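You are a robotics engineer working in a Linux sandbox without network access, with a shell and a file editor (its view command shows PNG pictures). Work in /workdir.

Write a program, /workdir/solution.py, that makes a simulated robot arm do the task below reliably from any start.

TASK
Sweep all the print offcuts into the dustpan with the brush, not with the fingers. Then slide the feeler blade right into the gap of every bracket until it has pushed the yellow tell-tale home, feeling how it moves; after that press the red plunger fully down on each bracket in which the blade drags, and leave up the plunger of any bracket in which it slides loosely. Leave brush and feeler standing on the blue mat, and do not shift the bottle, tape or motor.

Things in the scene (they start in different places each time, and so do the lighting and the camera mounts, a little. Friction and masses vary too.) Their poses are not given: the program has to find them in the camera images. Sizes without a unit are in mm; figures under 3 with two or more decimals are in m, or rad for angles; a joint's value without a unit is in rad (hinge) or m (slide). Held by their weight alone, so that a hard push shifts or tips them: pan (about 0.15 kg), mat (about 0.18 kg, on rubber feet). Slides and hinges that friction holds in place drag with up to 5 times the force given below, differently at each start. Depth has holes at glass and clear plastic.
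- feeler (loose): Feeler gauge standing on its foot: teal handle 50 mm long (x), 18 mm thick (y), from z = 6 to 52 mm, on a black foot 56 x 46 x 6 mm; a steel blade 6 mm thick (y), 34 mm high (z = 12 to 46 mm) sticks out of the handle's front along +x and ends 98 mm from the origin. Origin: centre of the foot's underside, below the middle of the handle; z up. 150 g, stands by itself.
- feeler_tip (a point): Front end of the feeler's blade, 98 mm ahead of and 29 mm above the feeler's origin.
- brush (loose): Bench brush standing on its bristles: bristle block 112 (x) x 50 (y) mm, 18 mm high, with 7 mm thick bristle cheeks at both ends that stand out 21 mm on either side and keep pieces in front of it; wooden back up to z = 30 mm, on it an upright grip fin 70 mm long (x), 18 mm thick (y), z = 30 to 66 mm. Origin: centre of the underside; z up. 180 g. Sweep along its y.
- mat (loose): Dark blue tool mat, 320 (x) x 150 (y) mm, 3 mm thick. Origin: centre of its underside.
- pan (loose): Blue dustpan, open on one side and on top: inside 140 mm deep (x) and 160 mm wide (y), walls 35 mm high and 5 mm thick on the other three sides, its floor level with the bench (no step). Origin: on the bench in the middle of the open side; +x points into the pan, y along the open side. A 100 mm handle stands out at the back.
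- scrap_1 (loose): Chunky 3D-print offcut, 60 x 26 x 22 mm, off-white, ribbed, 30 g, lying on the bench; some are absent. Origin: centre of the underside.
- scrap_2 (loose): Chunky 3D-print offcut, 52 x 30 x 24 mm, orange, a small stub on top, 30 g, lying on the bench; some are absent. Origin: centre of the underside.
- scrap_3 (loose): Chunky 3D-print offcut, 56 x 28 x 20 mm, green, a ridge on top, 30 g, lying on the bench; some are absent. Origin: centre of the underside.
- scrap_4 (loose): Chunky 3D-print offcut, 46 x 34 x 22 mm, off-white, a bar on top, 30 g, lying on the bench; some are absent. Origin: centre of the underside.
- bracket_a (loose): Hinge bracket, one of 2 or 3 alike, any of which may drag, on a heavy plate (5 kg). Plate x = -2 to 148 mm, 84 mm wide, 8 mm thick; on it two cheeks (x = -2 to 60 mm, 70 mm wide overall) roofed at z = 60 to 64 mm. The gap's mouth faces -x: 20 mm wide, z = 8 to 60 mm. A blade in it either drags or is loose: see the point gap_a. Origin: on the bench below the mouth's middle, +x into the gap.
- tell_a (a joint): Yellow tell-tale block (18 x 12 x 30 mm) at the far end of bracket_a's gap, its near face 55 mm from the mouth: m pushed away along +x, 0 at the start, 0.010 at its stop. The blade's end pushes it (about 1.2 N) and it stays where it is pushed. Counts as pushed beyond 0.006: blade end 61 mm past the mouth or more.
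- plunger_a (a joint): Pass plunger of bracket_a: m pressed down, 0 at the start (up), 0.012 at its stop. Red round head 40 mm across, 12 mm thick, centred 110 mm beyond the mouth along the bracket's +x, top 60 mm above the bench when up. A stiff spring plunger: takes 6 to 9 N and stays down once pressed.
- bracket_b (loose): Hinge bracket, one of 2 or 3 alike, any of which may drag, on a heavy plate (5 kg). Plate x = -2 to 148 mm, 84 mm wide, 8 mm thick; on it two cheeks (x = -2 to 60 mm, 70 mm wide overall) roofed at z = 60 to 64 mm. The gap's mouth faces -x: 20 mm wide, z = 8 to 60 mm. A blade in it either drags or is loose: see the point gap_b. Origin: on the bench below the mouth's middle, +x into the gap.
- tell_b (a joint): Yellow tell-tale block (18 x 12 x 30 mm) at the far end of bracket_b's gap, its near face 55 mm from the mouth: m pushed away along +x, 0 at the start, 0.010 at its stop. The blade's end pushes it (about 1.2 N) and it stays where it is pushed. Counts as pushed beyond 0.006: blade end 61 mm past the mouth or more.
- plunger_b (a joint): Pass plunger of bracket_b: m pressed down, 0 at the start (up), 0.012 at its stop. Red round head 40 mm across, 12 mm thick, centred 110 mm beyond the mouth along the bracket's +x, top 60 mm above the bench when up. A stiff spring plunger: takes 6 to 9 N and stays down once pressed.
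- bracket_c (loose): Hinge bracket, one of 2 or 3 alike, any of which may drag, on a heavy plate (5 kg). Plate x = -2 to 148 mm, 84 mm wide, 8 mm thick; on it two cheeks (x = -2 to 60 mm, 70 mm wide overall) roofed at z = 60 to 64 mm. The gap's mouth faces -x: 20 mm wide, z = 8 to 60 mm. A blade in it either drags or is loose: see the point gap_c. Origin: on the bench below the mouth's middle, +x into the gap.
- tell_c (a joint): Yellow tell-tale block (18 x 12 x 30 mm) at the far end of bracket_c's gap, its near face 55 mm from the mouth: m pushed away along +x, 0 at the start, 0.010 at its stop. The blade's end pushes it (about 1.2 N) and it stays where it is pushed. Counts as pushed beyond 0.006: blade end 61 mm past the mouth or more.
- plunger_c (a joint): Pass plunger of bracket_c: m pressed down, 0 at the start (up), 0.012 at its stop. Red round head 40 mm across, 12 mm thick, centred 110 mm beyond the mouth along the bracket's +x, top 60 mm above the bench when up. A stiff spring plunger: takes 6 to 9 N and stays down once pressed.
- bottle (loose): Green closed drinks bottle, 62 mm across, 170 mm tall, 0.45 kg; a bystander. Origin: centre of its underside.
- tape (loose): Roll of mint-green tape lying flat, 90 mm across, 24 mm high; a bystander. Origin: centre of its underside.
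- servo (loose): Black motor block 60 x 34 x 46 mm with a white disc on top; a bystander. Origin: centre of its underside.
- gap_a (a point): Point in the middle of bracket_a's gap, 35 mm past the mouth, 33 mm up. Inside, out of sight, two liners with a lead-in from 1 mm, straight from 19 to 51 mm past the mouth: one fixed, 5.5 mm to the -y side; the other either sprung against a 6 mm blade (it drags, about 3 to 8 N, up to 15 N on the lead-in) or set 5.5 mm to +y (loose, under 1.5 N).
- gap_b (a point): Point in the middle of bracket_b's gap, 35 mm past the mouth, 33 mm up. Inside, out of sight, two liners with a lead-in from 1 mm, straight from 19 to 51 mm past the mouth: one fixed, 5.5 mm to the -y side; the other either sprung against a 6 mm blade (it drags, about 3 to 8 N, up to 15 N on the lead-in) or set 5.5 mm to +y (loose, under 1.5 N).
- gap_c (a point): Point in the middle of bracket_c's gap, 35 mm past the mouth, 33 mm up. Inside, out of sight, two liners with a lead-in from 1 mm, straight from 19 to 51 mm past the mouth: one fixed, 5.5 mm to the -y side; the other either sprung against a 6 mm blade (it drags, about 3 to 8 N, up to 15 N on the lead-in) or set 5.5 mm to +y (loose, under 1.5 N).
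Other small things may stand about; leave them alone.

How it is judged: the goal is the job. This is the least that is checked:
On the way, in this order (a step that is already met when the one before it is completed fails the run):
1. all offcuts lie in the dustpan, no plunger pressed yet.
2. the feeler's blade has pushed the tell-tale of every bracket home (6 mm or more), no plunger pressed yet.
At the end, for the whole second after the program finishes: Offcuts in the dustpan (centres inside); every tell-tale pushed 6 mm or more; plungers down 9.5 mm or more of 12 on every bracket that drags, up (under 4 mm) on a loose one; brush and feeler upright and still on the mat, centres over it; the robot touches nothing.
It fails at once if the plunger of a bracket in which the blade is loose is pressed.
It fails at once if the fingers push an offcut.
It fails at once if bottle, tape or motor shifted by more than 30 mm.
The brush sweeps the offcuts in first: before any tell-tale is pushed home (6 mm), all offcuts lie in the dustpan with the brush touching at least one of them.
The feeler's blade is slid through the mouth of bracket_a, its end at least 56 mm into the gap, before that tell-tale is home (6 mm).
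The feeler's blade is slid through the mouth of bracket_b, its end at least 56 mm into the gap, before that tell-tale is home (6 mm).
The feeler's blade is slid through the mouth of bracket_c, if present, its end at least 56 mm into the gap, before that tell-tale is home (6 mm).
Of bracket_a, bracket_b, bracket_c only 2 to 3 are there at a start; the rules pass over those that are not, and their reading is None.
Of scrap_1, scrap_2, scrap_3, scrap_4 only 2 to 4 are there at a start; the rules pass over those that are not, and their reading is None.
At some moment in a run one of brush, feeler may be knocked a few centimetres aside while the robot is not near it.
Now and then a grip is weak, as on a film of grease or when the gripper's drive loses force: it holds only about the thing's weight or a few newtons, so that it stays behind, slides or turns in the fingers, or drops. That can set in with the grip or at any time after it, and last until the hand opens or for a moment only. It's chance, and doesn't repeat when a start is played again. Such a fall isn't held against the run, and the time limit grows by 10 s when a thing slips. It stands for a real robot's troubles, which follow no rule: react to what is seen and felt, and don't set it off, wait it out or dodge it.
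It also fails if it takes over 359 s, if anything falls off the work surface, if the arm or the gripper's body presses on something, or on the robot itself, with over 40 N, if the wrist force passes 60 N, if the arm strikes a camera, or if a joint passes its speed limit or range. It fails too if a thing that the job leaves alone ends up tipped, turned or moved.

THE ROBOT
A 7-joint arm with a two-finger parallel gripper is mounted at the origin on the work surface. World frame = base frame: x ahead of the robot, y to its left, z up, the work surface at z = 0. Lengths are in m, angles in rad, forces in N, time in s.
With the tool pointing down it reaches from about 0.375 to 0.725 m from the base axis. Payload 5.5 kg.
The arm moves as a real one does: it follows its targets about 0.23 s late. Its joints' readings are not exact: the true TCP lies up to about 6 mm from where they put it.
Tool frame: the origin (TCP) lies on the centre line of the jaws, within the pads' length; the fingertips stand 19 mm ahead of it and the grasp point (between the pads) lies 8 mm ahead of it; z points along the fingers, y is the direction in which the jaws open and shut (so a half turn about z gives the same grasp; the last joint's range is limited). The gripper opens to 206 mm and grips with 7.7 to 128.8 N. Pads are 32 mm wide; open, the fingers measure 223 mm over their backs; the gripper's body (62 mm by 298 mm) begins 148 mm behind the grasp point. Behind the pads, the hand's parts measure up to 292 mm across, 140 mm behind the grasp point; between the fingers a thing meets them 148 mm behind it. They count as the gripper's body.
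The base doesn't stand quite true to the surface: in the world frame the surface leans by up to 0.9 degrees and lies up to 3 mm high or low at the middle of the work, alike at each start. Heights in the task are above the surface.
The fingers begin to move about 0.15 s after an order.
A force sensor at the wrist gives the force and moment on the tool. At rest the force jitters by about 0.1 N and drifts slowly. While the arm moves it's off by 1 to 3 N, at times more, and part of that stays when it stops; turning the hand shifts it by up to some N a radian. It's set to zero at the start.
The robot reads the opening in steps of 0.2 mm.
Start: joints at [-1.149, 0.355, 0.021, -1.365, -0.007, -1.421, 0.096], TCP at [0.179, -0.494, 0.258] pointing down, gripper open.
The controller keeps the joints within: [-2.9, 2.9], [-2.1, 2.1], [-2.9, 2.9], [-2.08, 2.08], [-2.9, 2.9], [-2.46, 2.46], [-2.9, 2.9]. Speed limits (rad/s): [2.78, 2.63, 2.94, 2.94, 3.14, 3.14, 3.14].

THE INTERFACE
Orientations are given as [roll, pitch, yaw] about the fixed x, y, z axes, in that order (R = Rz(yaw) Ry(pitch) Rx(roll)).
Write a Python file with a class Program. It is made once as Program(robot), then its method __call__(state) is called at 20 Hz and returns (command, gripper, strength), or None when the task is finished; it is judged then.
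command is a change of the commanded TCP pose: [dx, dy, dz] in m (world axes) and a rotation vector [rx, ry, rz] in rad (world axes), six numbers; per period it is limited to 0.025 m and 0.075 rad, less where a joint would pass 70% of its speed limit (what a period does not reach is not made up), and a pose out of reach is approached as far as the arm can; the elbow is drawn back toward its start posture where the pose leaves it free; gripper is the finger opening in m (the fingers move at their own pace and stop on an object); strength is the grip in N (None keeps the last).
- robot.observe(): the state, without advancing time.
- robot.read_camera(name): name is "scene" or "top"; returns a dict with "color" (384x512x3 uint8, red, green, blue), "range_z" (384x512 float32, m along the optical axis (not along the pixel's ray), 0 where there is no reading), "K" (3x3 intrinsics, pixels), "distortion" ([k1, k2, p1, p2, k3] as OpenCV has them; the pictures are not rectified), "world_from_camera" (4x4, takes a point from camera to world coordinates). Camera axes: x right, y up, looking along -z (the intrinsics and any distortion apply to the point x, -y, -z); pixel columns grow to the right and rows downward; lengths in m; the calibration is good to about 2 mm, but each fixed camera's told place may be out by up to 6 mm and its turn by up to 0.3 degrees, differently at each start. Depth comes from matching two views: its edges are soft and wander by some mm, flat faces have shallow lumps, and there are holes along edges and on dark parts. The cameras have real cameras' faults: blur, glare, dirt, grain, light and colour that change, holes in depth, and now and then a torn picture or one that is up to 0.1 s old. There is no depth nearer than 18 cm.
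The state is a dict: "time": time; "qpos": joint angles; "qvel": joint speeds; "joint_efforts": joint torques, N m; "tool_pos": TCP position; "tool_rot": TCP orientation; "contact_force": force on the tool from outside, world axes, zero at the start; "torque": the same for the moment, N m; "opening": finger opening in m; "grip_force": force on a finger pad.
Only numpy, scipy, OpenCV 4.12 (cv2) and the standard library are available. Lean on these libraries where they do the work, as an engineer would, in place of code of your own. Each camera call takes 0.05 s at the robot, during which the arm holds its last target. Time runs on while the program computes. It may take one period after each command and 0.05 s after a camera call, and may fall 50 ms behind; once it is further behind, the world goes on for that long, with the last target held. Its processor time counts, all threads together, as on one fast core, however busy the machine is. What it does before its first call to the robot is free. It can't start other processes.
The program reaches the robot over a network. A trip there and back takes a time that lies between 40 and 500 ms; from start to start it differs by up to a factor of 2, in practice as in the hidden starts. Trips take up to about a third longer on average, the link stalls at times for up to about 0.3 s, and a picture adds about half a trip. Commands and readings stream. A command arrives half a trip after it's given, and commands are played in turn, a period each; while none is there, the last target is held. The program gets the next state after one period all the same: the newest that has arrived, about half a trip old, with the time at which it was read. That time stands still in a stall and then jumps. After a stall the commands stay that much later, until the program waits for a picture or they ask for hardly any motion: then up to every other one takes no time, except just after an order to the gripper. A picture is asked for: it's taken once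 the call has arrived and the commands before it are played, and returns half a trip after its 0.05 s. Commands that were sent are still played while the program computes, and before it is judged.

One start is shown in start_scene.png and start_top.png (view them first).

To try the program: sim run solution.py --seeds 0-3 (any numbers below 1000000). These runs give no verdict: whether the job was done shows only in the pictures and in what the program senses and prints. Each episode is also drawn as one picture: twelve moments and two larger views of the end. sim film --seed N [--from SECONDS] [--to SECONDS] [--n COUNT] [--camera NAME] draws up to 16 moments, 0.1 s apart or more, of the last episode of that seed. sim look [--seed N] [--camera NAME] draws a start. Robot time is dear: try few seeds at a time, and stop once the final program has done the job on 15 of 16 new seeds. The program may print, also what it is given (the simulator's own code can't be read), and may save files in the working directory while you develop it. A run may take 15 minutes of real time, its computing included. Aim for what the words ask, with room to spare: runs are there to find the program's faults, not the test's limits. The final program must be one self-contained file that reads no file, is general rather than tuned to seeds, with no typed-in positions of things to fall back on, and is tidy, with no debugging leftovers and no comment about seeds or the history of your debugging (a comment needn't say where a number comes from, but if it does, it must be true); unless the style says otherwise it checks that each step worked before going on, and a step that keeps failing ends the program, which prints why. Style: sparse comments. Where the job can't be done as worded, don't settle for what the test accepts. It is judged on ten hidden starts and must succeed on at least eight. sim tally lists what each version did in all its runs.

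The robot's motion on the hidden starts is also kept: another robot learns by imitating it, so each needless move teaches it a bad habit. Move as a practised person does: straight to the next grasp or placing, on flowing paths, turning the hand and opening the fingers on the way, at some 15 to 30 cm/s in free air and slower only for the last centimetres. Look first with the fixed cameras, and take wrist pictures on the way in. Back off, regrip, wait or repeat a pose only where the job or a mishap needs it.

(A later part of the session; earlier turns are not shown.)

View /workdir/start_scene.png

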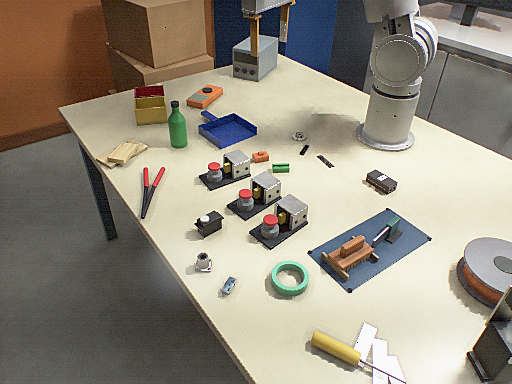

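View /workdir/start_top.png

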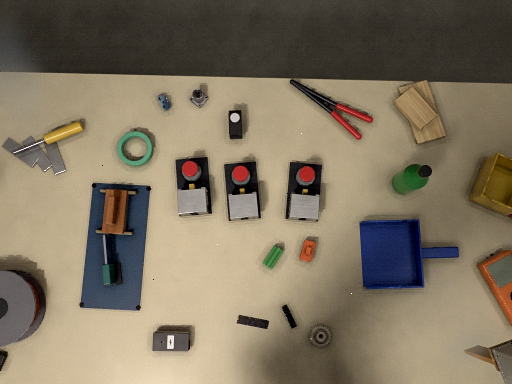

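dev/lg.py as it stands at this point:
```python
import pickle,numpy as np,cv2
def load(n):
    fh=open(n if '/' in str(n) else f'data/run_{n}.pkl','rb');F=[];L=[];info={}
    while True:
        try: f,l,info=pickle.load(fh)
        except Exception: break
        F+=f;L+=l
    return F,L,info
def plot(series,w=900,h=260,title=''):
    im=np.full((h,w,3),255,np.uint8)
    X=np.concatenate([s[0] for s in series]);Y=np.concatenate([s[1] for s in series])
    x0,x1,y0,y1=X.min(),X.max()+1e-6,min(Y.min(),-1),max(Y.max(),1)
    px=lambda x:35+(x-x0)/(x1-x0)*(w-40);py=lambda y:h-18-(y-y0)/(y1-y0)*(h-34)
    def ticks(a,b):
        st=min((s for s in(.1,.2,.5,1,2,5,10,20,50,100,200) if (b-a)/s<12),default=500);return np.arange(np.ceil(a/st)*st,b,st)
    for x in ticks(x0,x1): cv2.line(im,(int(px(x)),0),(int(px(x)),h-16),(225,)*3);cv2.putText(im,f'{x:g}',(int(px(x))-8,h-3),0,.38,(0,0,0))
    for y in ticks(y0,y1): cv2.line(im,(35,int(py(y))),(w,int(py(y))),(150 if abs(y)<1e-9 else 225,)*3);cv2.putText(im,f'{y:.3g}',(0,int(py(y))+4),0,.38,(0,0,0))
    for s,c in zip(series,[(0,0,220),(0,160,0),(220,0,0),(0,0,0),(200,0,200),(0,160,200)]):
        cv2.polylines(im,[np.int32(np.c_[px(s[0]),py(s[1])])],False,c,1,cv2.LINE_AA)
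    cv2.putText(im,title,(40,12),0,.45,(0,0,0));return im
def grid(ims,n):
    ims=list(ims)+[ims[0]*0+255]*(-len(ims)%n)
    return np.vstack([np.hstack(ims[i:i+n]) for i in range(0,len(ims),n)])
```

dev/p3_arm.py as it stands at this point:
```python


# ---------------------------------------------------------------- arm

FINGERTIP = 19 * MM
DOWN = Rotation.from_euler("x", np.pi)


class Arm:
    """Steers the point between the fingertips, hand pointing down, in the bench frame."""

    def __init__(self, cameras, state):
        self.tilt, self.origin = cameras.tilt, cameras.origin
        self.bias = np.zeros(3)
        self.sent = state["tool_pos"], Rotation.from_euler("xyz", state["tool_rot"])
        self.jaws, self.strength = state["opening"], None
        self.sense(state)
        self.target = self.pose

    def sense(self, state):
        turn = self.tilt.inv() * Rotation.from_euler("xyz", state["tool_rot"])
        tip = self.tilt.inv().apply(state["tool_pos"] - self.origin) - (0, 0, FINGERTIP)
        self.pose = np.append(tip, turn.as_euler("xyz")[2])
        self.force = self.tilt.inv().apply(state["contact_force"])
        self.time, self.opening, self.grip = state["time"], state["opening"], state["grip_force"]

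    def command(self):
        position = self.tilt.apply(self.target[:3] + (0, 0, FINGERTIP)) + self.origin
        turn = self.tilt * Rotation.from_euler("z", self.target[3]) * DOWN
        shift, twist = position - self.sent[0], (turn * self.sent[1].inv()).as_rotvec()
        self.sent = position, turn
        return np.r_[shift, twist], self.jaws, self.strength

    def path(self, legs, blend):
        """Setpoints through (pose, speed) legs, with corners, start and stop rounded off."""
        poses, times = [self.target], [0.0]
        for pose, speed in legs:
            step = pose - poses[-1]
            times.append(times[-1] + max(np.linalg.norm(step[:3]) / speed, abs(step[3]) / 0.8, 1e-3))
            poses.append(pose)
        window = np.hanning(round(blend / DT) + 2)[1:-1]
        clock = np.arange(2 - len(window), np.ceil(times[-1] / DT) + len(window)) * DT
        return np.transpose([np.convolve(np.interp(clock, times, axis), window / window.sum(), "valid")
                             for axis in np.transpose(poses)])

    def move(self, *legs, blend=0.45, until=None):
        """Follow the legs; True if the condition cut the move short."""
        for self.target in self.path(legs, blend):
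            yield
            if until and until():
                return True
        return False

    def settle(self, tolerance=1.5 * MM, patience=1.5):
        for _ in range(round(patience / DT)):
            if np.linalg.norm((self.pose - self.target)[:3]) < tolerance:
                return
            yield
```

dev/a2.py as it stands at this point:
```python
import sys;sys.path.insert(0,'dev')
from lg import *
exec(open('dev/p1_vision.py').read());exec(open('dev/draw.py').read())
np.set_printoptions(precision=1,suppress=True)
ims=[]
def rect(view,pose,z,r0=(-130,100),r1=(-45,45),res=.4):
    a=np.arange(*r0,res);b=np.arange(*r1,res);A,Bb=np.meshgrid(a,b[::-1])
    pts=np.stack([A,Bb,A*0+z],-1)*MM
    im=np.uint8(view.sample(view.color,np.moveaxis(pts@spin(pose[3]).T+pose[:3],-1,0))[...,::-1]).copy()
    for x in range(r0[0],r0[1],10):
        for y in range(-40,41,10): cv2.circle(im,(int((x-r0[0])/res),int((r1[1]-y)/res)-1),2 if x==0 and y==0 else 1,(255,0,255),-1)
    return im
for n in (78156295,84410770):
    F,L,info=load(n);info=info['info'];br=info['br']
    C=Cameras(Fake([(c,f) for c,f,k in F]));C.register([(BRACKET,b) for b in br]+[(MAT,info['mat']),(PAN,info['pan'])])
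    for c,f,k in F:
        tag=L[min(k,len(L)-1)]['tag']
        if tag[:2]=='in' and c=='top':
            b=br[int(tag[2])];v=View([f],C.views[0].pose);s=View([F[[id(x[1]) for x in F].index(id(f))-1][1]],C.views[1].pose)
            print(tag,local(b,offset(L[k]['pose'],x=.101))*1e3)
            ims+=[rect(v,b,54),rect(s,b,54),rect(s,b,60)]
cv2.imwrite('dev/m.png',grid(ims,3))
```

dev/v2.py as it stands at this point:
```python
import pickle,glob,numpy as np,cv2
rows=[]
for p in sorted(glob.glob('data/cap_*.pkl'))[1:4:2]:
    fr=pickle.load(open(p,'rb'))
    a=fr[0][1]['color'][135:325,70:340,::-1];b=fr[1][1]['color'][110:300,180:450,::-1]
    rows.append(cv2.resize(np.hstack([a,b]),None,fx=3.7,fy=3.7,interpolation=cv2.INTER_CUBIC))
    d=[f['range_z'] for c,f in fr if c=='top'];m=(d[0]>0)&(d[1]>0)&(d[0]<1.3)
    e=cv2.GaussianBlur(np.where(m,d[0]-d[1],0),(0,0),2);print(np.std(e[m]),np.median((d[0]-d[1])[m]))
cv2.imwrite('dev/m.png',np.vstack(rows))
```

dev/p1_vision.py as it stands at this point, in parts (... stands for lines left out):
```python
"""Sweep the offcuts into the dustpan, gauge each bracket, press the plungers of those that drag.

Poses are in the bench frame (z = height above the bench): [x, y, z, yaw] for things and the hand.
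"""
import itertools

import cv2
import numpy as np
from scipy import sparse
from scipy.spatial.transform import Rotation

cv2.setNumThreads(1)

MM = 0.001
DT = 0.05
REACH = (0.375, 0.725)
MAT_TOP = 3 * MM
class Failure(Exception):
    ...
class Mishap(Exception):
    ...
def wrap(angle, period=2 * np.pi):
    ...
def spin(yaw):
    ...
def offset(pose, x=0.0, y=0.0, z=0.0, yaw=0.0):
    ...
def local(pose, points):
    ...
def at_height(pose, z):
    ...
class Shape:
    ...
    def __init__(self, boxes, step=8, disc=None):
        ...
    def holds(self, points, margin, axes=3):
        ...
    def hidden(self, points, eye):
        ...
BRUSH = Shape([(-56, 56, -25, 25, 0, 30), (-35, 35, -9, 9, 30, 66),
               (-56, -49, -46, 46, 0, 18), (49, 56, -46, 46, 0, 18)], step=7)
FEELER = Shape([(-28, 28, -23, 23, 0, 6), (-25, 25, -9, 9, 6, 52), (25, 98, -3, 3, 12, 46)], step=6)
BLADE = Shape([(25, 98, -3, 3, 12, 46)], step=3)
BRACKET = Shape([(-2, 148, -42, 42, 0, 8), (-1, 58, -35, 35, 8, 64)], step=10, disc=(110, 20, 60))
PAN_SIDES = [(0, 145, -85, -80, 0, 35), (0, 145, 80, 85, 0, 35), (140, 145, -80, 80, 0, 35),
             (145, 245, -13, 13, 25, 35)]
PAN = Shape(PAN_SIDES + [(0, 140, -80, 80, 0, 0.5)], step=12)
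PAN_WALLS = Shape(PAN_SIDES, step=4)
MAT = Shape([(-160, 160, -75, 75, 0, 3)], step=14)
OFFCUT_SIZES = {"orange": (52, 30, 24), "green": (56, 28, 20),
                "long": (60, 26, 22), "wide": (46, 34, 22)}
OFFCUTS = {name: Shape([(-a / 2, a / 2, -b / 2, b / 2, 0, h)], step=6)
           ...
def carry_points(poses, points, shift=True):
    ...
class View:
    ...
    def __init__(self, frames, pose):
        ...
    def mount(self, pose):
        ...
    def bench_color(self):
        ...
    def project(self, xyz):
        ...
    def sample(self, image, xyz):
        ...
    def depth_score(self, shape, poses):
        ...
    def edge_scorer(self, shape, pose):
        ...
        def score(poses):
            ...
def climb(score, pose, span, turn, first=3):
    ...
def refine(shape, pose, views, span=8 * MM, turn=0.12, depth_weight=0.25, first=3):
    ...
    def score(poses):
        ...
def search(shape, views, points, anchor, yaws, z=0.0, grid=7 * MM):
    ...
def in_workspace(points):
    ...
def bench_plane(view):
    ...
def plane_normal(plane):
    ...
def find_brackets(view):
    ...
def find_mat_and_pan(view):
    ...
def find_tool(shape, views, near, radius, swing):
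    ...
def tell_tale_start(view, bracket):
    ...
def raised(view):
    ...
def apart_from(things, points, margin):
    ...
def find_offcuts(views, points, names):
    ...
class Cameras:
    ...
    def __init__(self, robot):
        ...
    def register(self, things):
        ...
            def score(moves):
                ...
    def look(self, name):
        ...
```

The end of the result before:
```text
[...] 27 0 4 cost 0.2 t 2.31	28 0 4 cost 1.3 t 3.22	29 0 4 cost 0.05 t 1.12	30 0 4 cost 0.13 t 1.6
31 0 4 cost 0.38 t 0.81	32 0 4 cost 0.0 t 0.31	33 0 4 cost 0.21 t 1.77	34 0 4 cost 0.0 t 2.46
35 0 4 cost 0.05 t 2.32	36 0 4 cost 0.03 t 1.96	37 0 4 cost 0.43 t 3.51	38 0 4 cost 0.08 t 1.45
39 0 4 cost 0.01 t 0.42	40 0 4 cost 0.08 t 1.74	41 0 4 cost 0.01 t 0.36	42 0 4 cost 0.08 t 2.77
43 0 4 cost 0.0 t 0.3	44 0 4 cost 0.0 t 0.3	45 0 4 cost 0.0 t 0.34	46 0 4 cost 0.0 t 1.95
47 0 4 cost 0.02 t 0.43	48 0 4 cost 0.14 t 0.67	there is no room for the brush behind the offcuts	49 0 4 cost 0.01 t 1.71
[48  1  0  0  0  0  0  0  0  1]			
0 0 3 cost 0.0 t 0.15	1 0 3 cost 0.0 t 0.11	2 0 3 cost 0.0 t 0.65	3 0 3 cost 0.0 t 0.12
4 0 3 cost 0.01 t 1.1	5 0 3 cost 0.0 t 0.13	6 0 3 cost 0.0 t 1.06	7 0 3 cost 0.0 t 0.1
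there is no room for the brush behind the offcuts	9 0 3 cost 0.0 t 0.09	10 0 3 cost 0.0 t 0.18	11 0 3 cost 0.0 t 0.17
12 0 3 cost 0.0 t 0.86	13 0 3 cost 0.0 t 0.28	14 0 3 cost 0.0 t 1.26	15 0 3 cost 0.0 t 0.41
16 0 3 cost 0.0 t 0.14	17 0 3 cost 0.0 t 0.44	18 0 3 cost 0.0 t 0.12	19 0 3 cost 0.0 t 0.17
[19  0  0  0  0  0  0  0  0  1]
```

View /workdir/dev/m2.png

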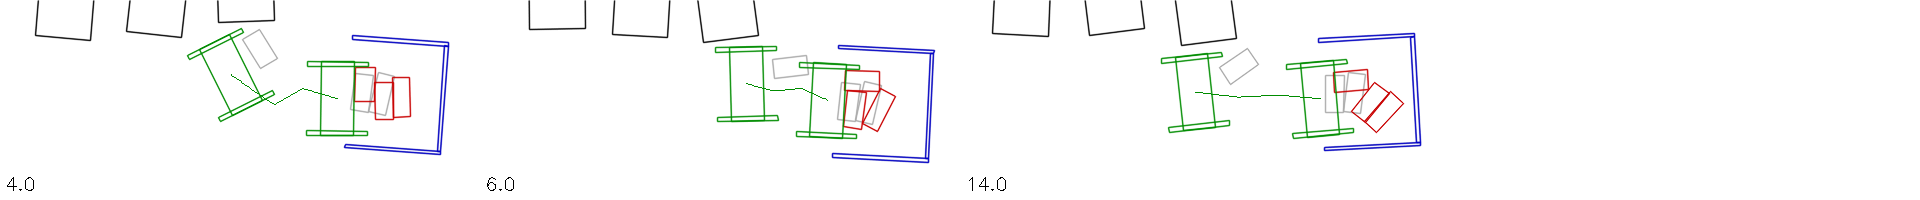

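```bash
cd /workdir; cat > dev/p3_arm.py <<'E'


# ---------------------------------------------------------------- arm

FINGERTIP = 19 * MM
DOWN = Rotation.from_euler("x", np.pi)
FAST, BRISK = 0.28, 0.16
TRAVEL_HEIGHT = 0.10


class Arm:
    """Steers the point between the fingertips, hand pointing down. Its moves are generators."""

    def __init__(self, cameras, state):
        self.tilt, self.origin = cameras.tilt, cameras.origin
        self.sent = state["tool_pos"], Rotation.from_euler("xyz", state["tool_rot"])
        self.jaws, self.strength = state["opening"], None
        self.bias = np.zeros(4)  # where the cameras see the hand, less where the joints put it
        self.gripped = None
        self.time = -1.0
        self.sense(state)
        self.target = self.pose

    def sense(self, state):
        turn = self.tilt.inv() * Rotation.from_euler("xyz", state["tool_rot"])
        tip = self.tilt.inv().apply(state["tool_pos"] - self.origin) - (0, 0, FINGERTIP)
        self.pose = np.append(tip, turn.as_euler("xyz")[2]) + self.bias
        self.force = self.tilt.inv().apply(state["contact_force"])
        self.stale = 0 if state["time"] > self.time else self.stale + 1
        self.time, self.opening = state["time"], state["opening"]

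    def command(self):
        target = self.target - self.bias
        position = self.tilt.apply(target[:3] + (0, 0, FINGERTIP)) + self.origin
        turn = self.tilt * Rotation.from_euler("z", target[3]) * DOWN
        shift, twist = position - self.sent[0], (turn * self.sent[1].inv()).as_rotvec()
        shift *= min(1, 0.02 / (np.linalg.norm(shift) + 1e-12))
        self.sent = self.sent[0] + shift, turn
        return np.r_[shift, twist], self.jaws, self.strength

    def correct(self, error):
        """Take note that the hand is off by this much, without moving it."""
        self.bias, self.target, self.pose = self.bias + error, self.target + error, self.pose + error

    def tick(self):
        yield
        if self.gripped and abs(self.opening - self.gripped) > 3 * MM:
            raise Mishap("it slipped in the fingers")
        if self.gripped and np.linalg.norm(self.force) > 38:
            raise Mishap("it ran into something")

    def path(self, legs, blend):
        """Setpoints through (pose, speed) legs, with corners, start and stop rounded off."""
        poses, times = [self.target], [0.0]
        for pose, speed in legs:
            step = pose - poses[-1]
            times.append(times[-1] + max(np.linalg.norm(step[:3]) / speed, abs(step[3]) / 0.8, 1e-3))
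            poses.append(pose)
        window = np.hanning(round(blend / DT) + 2)[1:-1]
        clock = np.arange(2 - len(window), np.ceil(times[-1] / DT) + len(window)) * DT
        return np.transpose([np.convolve(np.interp(clock, times, axis), window / window.sum(), "valid")
                             for axis in np.transpose(poses)])

    def move(self, *legs, blend=0.4):
        for self.target in self.path(legs, blend):
            yield from self.tick()

    def wait(self, done, patience=1.5):
        for _ in range(round(patience / DT)):
            if done():
                return True
            yield from self.tick()
        return False

    def settle(self, tolerance):
        yield from self.wait(lambda: np.linalg.norm((self.pose - self.target)[:3]) < tolerance)

    def legs_over(self, goal, height=TRAVEL_HEIGHT):
        """Legs up and across to above the goal, curving round the robot's base if need be."""
        start, end = at_height(self.target, max(self.target[2], height)), at_height(goal, height)
        legs = [(start, BRISK)]
        line = np.linspace(start, end, 9)
        radius = np.hypot(line[:, 0], line[:, 1])
        if radius.min() < min(REACH[0] + 0.04, radius[0], radius[-1]):
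            line[:, :2] *= (np.maximum(radius, min(radius[0], radius[-1]) * 0.9) / radius)[:, None]
            legs += [(pose, FAST) for pose in line[1:-1]]
        return legs + [(end, FAST)]
E
cat > dev/p4_job.py <<'E'


# ---------------------------------------------------------------- the job

JAWS_OPEN = 56 * MM
HANDLE = 18 * MM
LIGHT_GRIP = 14
SWEEP_HEIGHT = 5 * MM
CARRY_HEIGHT = 14 * MM

BLADE_END = 98 * MM
GAUGE_HEIGHT = 6 * MM
GAUGE_SIDE = -2.5 * MM  # the blade just grazes the fixed liner
STAND_OFF = -20 * MM
HOME_DEPTH = 65 * MM
RUB = 0.7  # drag for each newton of sideways force, when the blade leans on a liner


@dataclass
class Tool:
    name: str
    shape: Shape
    hold: np.ndarray  # the fingertips' place in the tool's frame
    strength: float
    end_of_mat: int
    pose: np.ndarray = None

    def hand_at(self, pose):
        return offset(pose, *self.hold)

    def in_hand(self, hand):
        return offset(hand, *-self.hold)


class Program:
    def __init__(self, robot):
        self.robot = robot
        self.arm = None
        self.brush = Tool("brush", BRUSH, np.array([0, 0, 42]) * MM, 18, +1)
        self.feeler = Tool("feeler", FEELER, np.array([-4, 0, 19]) * MM, 30, -1)
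        self.tools = (self.brush, self.feeler)
        self.rng = np.random.default_rng(0)
        self.stroke, self.strokes_made = None, 0
        self.drags, self.gaugings = {}, 0
        self.aim = GAUGE_SIDE
        self.steps = self.job()

    def __call__(self, state):
        try:
            if self.arm is None:
                self.cameras = Cameras(self.robot)
                self.arm = Arm(self.cameras, state)
            self.arm.sense(state)
            next(self.steps)
        except StopIteration:
            return None
        except Failure as reason:
            print(f"Stopped: {reason}.")
            return None
        return self.arm.command()

    def job(self):
        self.survey()
        self.plan_sweep()
        yield from self.approach_brush()
        yield from self.use(self.brush, self.sweep)
        yield from self.use(self.feeler, self.gauge_all)
        for index, drags in sorted(self.drags.items()):
            if drags:
                yield from self.press(self.brackets[index])
        yield from self.tidy()
        print("Done.")

    # ---- looking

    def survey(self):
        for attempts_left in (2, 1, 0):
            try:
                return self.find_everything(self.cameras.views)
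            except Failure:
                if not attempts_left:
                    raise
                self.cameras.views = [self.cameras.look("top"), self.cameras.look("scene")]

    def find_everything(self, views):
        top, scene = views
        self.mat, self.pan = find_mat_and_pan(top)
        self.mat[3], self.pan[3] = wrap(self.mat[3], np.pi), wrap(self.pan[3])
        self.brackets = sorted(find_brackets(top), key=lambda pose: np.linalg.norm((pose - self.mat)[:2]))
        if len(self.brackets) < 2:
            raise Failure("fewer than two brackets are seen")
        fixtures = [(BRACKET, pose) for pose in self.brackets]
        self.cameras.register(fixtures + [(MAT, self.mat), (PAN, self.pan)])
        self.tell_tales = [tell_tale_start(scene, pose) for pose in self.brackets]
        for tool, swing in ((self.brush, np.pi / 2), (self.feeler, np.pi)):
            tool.pose = find_tool(tool.shape, views, at_height(self.mat, MAT_TOP), 0.2, swing)
            if tool.pose is None:
                raise Failure(f"the {tool.name} is not seen")
        self.brush.end_of_mat = 1 if local(self.mat, self.brush.pose - self.feeler.pose + self.mat)[0] > 0 else -1
        self.feeler.end_of_mat = -self.brush.end_of_mat
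        low, tall = (apart_from(self.things(), points, 14 * MM) for points in raised(top))
        way = self.mat - self.pan
        along, across, _ = local(np.append(self.pan[:3], np.arctan2(way[1], way[0])), low).T
        lane = in_workspace(low) & (along > -0.14) & (along < np.hypot(*way[:2]) - 0.075) & (abs(across) < 0.11)
        self.offcuts = find_offcuts(views, low[lane], OFFCUTS)
        if len(self.offcuts) < 2:
            raise Failure("fewer than two offcuts are seen")
        self.names = list(self.offcuts)
        self.clutter = np.r_[low[~lane], tall[tall[:, 2] < 0.2]]

    def things(self, but=None):
        return ([(BRACKET, pose) for pose in self.brackets] + [(PAN_WALLS, self.pan)]
                + [(tool.shape, tool.pose) for tool in self.tools if tool is not but])

    def spot(self, tool, views, radius=0.09, swing=0.9):
        """Update where the tool stands; False if it is not seen."""
        pose = find_tool(tool.shape, views, self.standing(tool.pose), radius, swing)
        if pose is not None:
            tool.pose = self.standing(pose)
        return pose is not None

    def standing(self, pose):
        return at_height(pose, MAT_TOP if MAT.holds(local(self.mat, pose), 0, axes=2) else 0)

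    def step_aside_and_find(self, tool):
        """Take the hand out of both cameras' way and look for the tool."""
        bearing = np.arctan2(tool.pose[1], tool.pose[0])
        bearing += -0.8 if bearing > 0.3 else 0.6
        vantage = np.array([0.5 * np.cos(bearing), 0.5 * np.sin(bearing), 0.13, self.arm.target[3]])
        yield from self.arm.move(*self.arm.legs_over(vantage, vantage[2]))
        for radius, swing in ((0.1, 0.9), (0.2, np.pi / 2), (0.3, np.pi / 2)):
            if self.spot(tool, [self.cameras.look("top"), self.cameras.look("scene")], radius, swing):
                return
        raise Failure(f"the {tool.name} is not to be seen standing upright")

    # ---- handling the tools

    def use(self, tool, work):
        """Pick the tool up, do the work and put it back; after a mishap, carry on with a new grip."""
        for _ in range(6):
            try:
                yield from self.pick(tool)
                yield from work()
                yield from self.put_back(tool)
                return
            except Mishap as mishap:
                print(f"Taking the {tool.name} again: {mishap}.")
                yield from self.abandon(tool)
                yield from self.step_aside_and_find(tool)
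        raise Failure(f"the {tool.name} keeps coming to grief")

    def approach_brush(self):
        self.arm.jaws = JAWS_OPEN
        yield from self.arm.move(*self.arm.legs_over(self.brush.hand_at(self.brush.pose), 0.11))
        if not self.spot(self.brush, [self.cameras.look("scene")]):
            yield from self.step_aside_and_find(self.brush)

    def pick(self, tool):
        arm = self.arm
        if tool is self.feeler and (bracket := self.bracket_around_blade()) is not None:
            tool.pose = offset(bracket, x=local(bracket, tool.pose)[0], y=GAUGE_SIDE, z=GAUGE_HEIGHT / 2)
        tool.pose[3] = wrap(tool.pose[3], np.pi if tool is self.brush else 2 * np.pi)
        grasp = tool.hand_at(tool.pose)
        arm.jaws, arm.strength = JAWS_OPEN, tool.strength
        yield from arm.move(*arm.legs_over(grasp), (offset(grasp, z=0.015), BRISK), (grasp, 0.08))
        yield from arm.settle(4 * MM)
        arm.jaws = 0.0
        yield from arm.wait(lambda: arm.opening < HANDLE + 2 * MM, 2.0)
        yield
        if abs(arm.opening - HANDLE) > 3 * MM:
            raise Mishap("the fingers missed its handle")
        arm.gripped = HANDLE
        if tool is self.brush:
            self.calibrate_on_brush()

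    def calibrate_on_brush(self):
        """The closing fingers have centred the brush, which shows where the hand really is."""
        believed = at_height(self.brush.in_hand(self.arm.pose), self.brush.pose[2])
        poses = np.array([offset(believed, y=y * MM) for y in np.arange(-14, 14.1, 0.25)])
        scores = self.cameras.look("scene").edge_scorer(BRUSH, believed)(poses)
        self.arm.correct(poses[scores.argmax()] - believed)

    def carry_legs(self, tool, goal):
        """Legs that take the tool to the goal: low where the way is clear, else over what is in it."""
        start = tool.in_hand(self.arm.target)
        offcuts = [(OFFCUTS[name], pose) for name, pose in self.offcuts.items()]
        floorplan = Floorplan(self.things(but=tool) + offcuts, self.clutter)
        for room in np.array([0, 15, 30, 45]) * MM:
            knots = np.array([start, offset(start, x=-room), offset(goal, x=-room), goal])
            clearance = floorplan.clearance(tool.shape, resample(knots, 60))
            if clearance.min() >= max(min(14 * MM, clearance[0] - 2 * MM, clearance[-1] - 2 * MM), 5 * MM):
                knots[1:3, 2] = CARRY_HEIGHT
                return [(tool.hand_at(knot), speed) for knot, speed in zip(knots[1:3], (0.1, 0.22))]
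        return self.arm.legs_over(tool.hand_at(goal), tool.hold[2] + 0.082)

    def free_spot(self, tool):
        """A place on the mat, toward the tool's own end and clear of the other tool."""
        floorplan = Floorplan(self.things(but=tool), self.clutter)
        ideal = np.array([(95 if tool is self.feeler else 85) * MM * tool.end_of_mat, 0])
        places = np.array(list(itertools.product(np.arange(-125, 126, 5), np.arange(-45, 46, 5)))) * MM
        poses = np.array([offset(self.mat, x, y, MAT_TOP) for x, y in places])
        poses[:, 3] += np.pi * round((self.arm.target[3] - self.mat[3]) / np.pi)
        other = self.feeler if tool is self.brush else self.brush
        cost = np.hypot(*(places - ideal).T) + 8 * np.maximum(20 * MM - floorplan.clearance(tool.shape, poses), 0)
        cost += np.hypot(*(poses - other.pose).T[:2]) < 0.06
        cost += np.hypot(*poses.T[:2]) > REACH[1] - 0.01
        return poses[cost.argmin()]

    def put_back(self, tool):
        arm = self.arm
        spot = self.free_spot(tool)
        hand = tool.hand_at(offset(spot, z=0.5 * MM))
        hovering = arm.target[2] > hand[2] + 0.05 and np.hypot(*(arm.target - hand)[:2]) < 0.06
        legs = [(at_height(hand, arm.target[2]), BRISK)] if hovering else self.carry_legs(tool, spot)
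        arm.strength = LIGHT_GRIP
        yield from arm.move(*legs, (offset(hand, z=8 * MM), BRISK), (hand, 0.04))
        yield from arm.settle(3 * MM)
        tool.pose = spot
        arm.gripped, arm.jaws = None, JAWS_OPEN
        yield
        if tool is self.brush and self.feeler_is_next():
            seen = self.spot(self.feeler, [self.cameras.look("top")])
        else:
            seen = True
        yield from self.await_open()
        if not seen:
            yield from self.step_aside_and_find(self.feeler)

    def feeler_is_next(self):
        return not self.drags

    def await_open(self):
        if not (yield from self.arm.wait(lambda: self.arm.opening > HANDLE + 10 * MM, 3.0)):
            raise Failure("the fingers do not open")

    def abandon(self, tool):
        arm = self.arm
        if arm.gripped:
            tool.pose = tool.in_hand(arm.pose)
        if np.linalg.norm(arm.force) > 10:
            arm.target = arm.pose + np.append(arm.force, 0) / np.linalg.norm(arm.force) * 3 * MM
        arm.gripped, arm.jaws = None, JAWS_OPEN
        yield from self.await_open()

    # ---- sweeping

    def plan_sweep(self):
        if self.strokes_made == 7:
            raise Failure("some offcuts will not go into the dustpan")
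        floorplan = Floorplan(self.things(but=self.brush), self.clutter)
        self.stroke = plan_stroke(self.offcuts, self.pan, self.brackets, floorplan, self.rng)

    def sweep(self):
        arm, brush = self.arm, self.brush
        while True:
            if self.stroke is not None:
                knots = [brush.hand_at(at_height(knot, SWEEP_HEIGHT)) for knot in self.stroke]
                legs = self.carry_legs(brush, self.stroke[0])
                self.stroke, self.strokes_made = None, self.strokes_made + 1
                yield from arm.move(*legs, (offset(knots[0], z=8 * MM), BRISK), (knots[0], 0.06),
                                    *[(knot, 0.14) for knot in knots[1:]])
                yield from arm.settle(8 * MM)
                yield from self.leave_stroke(knots[-1] - knots[-2])
            else:
                yield from arm.move(*arm.legs_over(brush.hand_at(self.free_spot(brush)), brush.hold[2] + 0.082))
            if self.swept():
                return
            self.plan_sweep()

    def leave_stroke(self, last_step):
        """Back away from the offcuts and return along the swept lane to hover over the mat."""
        arm, brush = self.arm, self.brush
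        back = -np.sign(local(arm.target, arm.target + last_step)[1])
        clear = offset(arm.target, y=back * 25 * MM, z=35 * MM)
        hover = at_height(brush.hand_at(self.free_spot(brush)), brush.hold[2] + 0.082)
        lane = (clear + hover) / 2
        lane[:2] += (clear - lane)[:2] @ spin(self.pan[3])[:2, 1] * spin(self.pan[3])[:2, 1] * 0.8
        yield from arm.move((clear, BRISK), (at_height(clear + (lane - clear) * 0.25, hover[2]), FAST),
                            (at_height(lane, hover[2]), FAST), (hover, FAST))

    def swept(self):
        """Look where the offcuts, the pan and the feeler are now."""
        for attempt in range(3):
            views = [self.cameras.look(name) for name in (("top", "scene") if attempt else ("top",))]
            self.pan, _ = refine(PAN, refine(PAN, self.pan, views, 36 * MM, 0.2, 0.6, 5)[0], views, 5 * MM, 0.04)
            self.spot(self.feeler, views)
            low = raised(views[0])[0]
            low = apart_from(self.things(but=self.brush), low[in_workspace(low)], 5 * MM)
            low = low[KDTree(self.clutter[:, :2]).query(low[:, :2], distance_upper_bound=0.02)[0] > 12 * MM]
            low = apart_from([(BRACKET, pose) for pose in self.brackets] + [(MAT, self.mat)], low, 10 * MM)
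            self.offcuts = find_offcuts(views, low, self.names)
            inside = all(in_pan(self.pan, pose) for pose in self.offcuts.values())
            if len(self.offcuts) == len(self.names) and (inside or attempt):
                return inside
        if not self.offcuts:
            raise Failure("the offcuts are not to be seen")
        return inside

    # ---- gauging

    def bracket_around_blade(self):
        for bracket in self.brackets:
            depth, side, _ = local(bracket, offset(self.feeler.pose, x=BLADE_END))
            if -4 * MM < depth < 85 * MM and abs(side) < 15 * MM:
                return bracket
        return None

    def blade_at(self, bracket, depth):
        """The hand's pose with the blade's end this far past the mouth."""
        return self.feeler.hand_at(offset(bracket, depth - BLADE_END, self.aim, GAUGE_HEIGHT))

    def blade_depth(self, bracket):
        return local(bracket, self.feeler.in_hand(self.arm.pose))[0] + BLADE_END

    def gauge_all(self):
        arm = self.arm
        if (bracket := self.bracket_around_blade()) is not None:
            yield from arm.move((self.blade_at(bracket, STAND_OFF), 0.05))
        fresh_grip = True
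        while True:
            for index, bracket in enumerate(self.brackets):
                while index not in self.drags:
                    self.gaugings += 1
                    if self.gaugings > 12:
                        raise Failure("the gaps cannot be gauged")
                    start = self.blade_at(bracket, STAND_OFF)
                    yield from arm.move(*self.carry_legs(self.feeler, self.feeler.in_hand(start)), (start, 0.1))
                    if fresh_grip:
                        yield from self.sight_blade(bracket)
                        fresh_grip = False
                    verdict = yield from self.gauge(bracket)
                    if verdict is not None:
                        self.drags[index] = verdict
                        print(f"Bracket {index + 1} {'drags' if verdict else 'is loose'}.")
            view = self.cameras.look("scene")
            self.spot(self.brush, [view])
            for index, (bracket, before) in enumerate(zip(self.brackets, self.tell_tales)):
                now = tell_tale_start(view, bracket)
                print("tell", before, now)
                if before is not None and now is not None and now - before < 6 * MM:
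                    print(f"The tell-tale of bracket {index + 1} is not home.")
                    del self.drags[index]
            if len(self.drags) == len(self.brackets):
                return

    def sight_blade(self, bracket):
        """Check by eye where the blade stands before the mouth."""
        yield from self.arm.settle(6 * MM)
        views = [self.cameras.look("top"), self.cameras.look("scene")]
        yield
        believed = self.feeler.in_hand(self.arm.pose)
        poses = np.array([offset(believed, y=y * MM) for y in np.arange(-6, 6.1, 0.25)])
        scores = [view.edge_scorer(BLADE, believed)(poses) for view in views]
        print("sight", [(round(local(believed, poses[s.argmax()])[1] * 1000, 1), round(s.max(), 2)) for s in scores + [sum(scores)]])

    def feel(self, bracket, zero):
        """Ease the blade away from sideways pressure. Gives its depth, the push against it, that pressure."""
        along, side, _ = self.arm.force @ spin(bracket[3]) - zero
        depth = self.blade_depth(bracket)
        if depth > -3 * MM and not self.arm.stale:
            self.aim += np.clip(side - np.clip(side, -0.3, 0.3), -8, 8) * 0.45 * MM * DT
        return depth, -along, side

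    def gauge(self, bracket):
        """Slide the blade home and out again. True if it drags, False if loose, None if unclear."""
        arm = self.arm
        free, inward, outward = deque(maxlen=6), [], []
        goal, speed = STAND_OFF, 0.0
        while True:
            if self.blade_depth(bracket) < -7 * MM or not free:
                free.append(arm.force @ spin(bracket[3]))
            zero = np.median(free, axis=0)
            depth, push, side = self.feel(bracket, zero)
            inward.append((depth, push, side))
            earlier = [p for d, p, _ in inward if depth - 3.5 * MM < d < depth - 1.5 * MM]
            if depth > HOME_DEPTH - 5 * MM and earlier and push > np.median(earlier) + 4:
                break
            if push > (8 if depth < 0 else 22):
                self.aim += np.clip(side * MM, -3 * MM, 3 * MM) if depth < 8 * MM else 0
                arm.target = self.blade_at(bracket, depth - 8 * MM)
                yield from arm.move((self.blade_at(bracket, STAND_OFF), 0.06))
                yield from arm.settle(4 * MM)
                raise Mishap("the blade jammed")
            if depth > HOME_DEPTH + 8 * MM or goal > HOME_DEPTH + 20 * MM:
                raise Mishap("it gave way before the blade was home")
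            wanted = np.interp(goal / MM, [-12, -6, 6, 12, 54, 62], [40, 24, 24, 40, 40, 11]) * MM
            speed = 0.0 if arm.stale > 1 else min(wanted, speed + 0.25 * DT)
            goal += speed * DT
            arm.target = self.blade_at(bracket, goal)
            yield from arm.tick()
        print("stop", round(depth * 1000, 1), round(push, 1))
        goal, speed = depth, 0.02
        for _ in range(round(6 / DT)):
            speed = min(speed + 0.3 * DT, 0.055, 6 * (goal - STAND_OFF) + 0.01)
            goal = max(goal - speed * DT, STAND_OFF)
            arm.target = self.blade_at(bracket, goal)
            yield from arm.tick()
            depth, push, side = self.feel(bracket, zero)
            outward.append((depth, -push, side))
            if goal == STAND_OFF and depth < -4 * MM:
                break
        if depth > -4 * MM or np.median(outward[-3:], axis=0)[1] > 2.5:
            raise Mishap("the blade stayed in the gap")
        return self.judge(np.array(inward), np.array(outward))

    @staticmethod
    def judge(inward, outward):
        """Drag on the straight part of the liners, both ways, less what leaning on a liner explains."""
        parts = [run[(run[:, 0] > 27 * MM) & (run[:, 0] < 48 * MM)] for run in (inward, outward)]
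        if min(map(len, parts)) < 2:
            return None
        drag = np.array([np.median(part[:, 1]) for part in parts])
        lean = np.array([np.median(abs(part[:, 2])) for part in parts])
        print("drag", drag.round(1), "lean", lean.round(1))
        if (drag - RUB * lean).mean() > 1.8 and drag.min() > 1.5:
            return True
        return False if drag.mean() < 2.0 and drag.max() < 2.8 else None

    # ---- finishing

    def press(self, bracket):
        """Push the plunger down with the shut fingers until its stop is felt."""
        arm = self.arm
        head = offset(bracket, x=110 * MM, z=60 * MM)
        arm.strength = 20
        legs = arm.legs_over(head)
        for arm.target in arm.path(legs + [(offset(head, z=9 * MM), 0.12)], 0.4):
            if arm.target[2] > 0.075:
                arm.jaws = 0.0
            yield
        for _ in range(3):
            free, touched, last_free = deque(maxlen=5), None, arm.pose[2]
            while arm.target[2] > head[2] - 32 * MM:
                height = arm.pose[2]
                if height > head[2] + 8 * MM or not free:
                    free.append(arm.force[2])
                load = arm.force[2] - np.median(free)
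                if load < 3.5:
                    touched, last_free = None, height
                elif touched is None:
                    touched = (height + min(last_free, height + 2 * MM)) / 2
                travel = 0 if touched is None else touched - height
                if load > 30 or (load > 12 and travel > 10.3 * MM):
                    break
                bottom = (head[2] + 3 * MM if touched is None else touched) - 12 * MM
                slow = arm.target[2] < bottom + MM and (touched is not None or arm.target[2] < height - 8 * MM)
                arm.target = offset(arm.target, z=0 if arm.stale > 1 else -(3.5 if slow else 14) * MM * DT)
                yield
            print("press", touched, travel, load)
            arm.target = at_height(arm.target, arm.pose[2] + 2 * MM)
            if load > 12 and travel > 10.3 * MM:
                return
            yield from arm.move((offset(head, z=14 * MM), 0.08))
        raise Failure("a plunger will not go down")

    def tidy(self):
        """See that both tools still stand well on the mat, and put back any that does not."""
        arm = self.arm
        for _ in range(4):
            yield from arm.move((at_height(arm.target, 0.13), BRISK))
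            if np.hypot(*(arm.target - self.mat)[:2]) < 0.15:
                yield from self.step_aside_and_find(self.feeler)
            view = self.cameras.look("scene")
            for tool in self.tools:
                if not (self.spot(tool, [view]) and self.on_mat(tool)):
                    yield from self.step_aside_and_find(tool)
                    if not self.on_mat(tool):
                        print(f"The {tool.name} has been knocked aside.")
                        yield from self.use(tool, tuple)
                        break
            else:
                return
        raise Failure("the tools do not stay on the mat")

    def on_mat(self, tool):
        return MAT.holds(local(self.mat, tool.pose), -20 * MM, axes=2)
E
sed -i 's/^import itertools/import itertools\nfrom collections import deque\nfrom dataclasses import dataclass/; s/^from scipy import sparse/from scipy import sparse\nfrom scipy.spatial import KDTree/' dev/p1_vision.py
cat > dev/build.sh <<'E'
cd /workdir; cat dev/p1_vision.py dev/p2_sweep.py dev/p3_arm.py dev/p4_job.py > solution.py; cat solution.py dev/logwrap.py > dev/logged.py
E
sh dev/build.sh
cat > dev/t3.py <<'E'
import sys,pickle,glob,time;sys.path.insert(0,'dev')
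from lg import grid
exec(open('solution.py').read());exec(open('dev/draw.py').read())
np.set_printoptions(precision=3,suppress=True,linewidth=200)
ims=[]
for p in sorted(glob.glob('data/cap_*.pkl')):
    fr=pickle.load(open(p,'rb'));P=Program(Fake(fr));t=time.process_time()
    P.cameras=Cameras(P.robot);P.survey();t1=time.process_time();P.plan_sweep();t2=time.process_time()
    top,sc=P.cameras.views;out=[]
    for cam in('top','scene'):
        v=P.cameras.look(cam)
        for tool in P.tools:
            q=find_tool(tool.shape,[v],tool.pose+[.025,.025,0,.3],.09,.9)
            out.append(None if q is None else [round(float(x),1) for x in (q-tool.pose)[[0,1,3]]*[1e3,1e3,57]]+[round(float(v.depth_score(tool.shape,[q])[0]),2)])
    print(p[9:],round(t1-t,2),round(t2-t1,2),len(P.brackets),P.names,np.array(P.tell_tales,float)*1e3,'\n     ',out)
    th=P.things()+[(MAT,P.mat)]+[(OFFCUTS[n],q) for n,q in P.offcuts.items()]
    ims.append(draw(top,th,(150,320,70,440),2))
cv2.imwrite('dev/m.png',grid(ims,3))
E
python3 dev/t3.py
```

```text
Traceback (most recent call last):
  File "/workdir/dev/t3.py", line 8, in <module>
    P.cameras=Cameras(P.robot);P.survey();t1=time.process_time();P.plan_sweep();t2=time.process_time()
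                               ~~~~~~~~^^
  File "<string>", line 742, in survey
  File "<string>", line 768, in find_everything
  File "<string>", line 340, in find_offcuts
NameError: name 'view' is not defined. Did you mean: 'View'?
```

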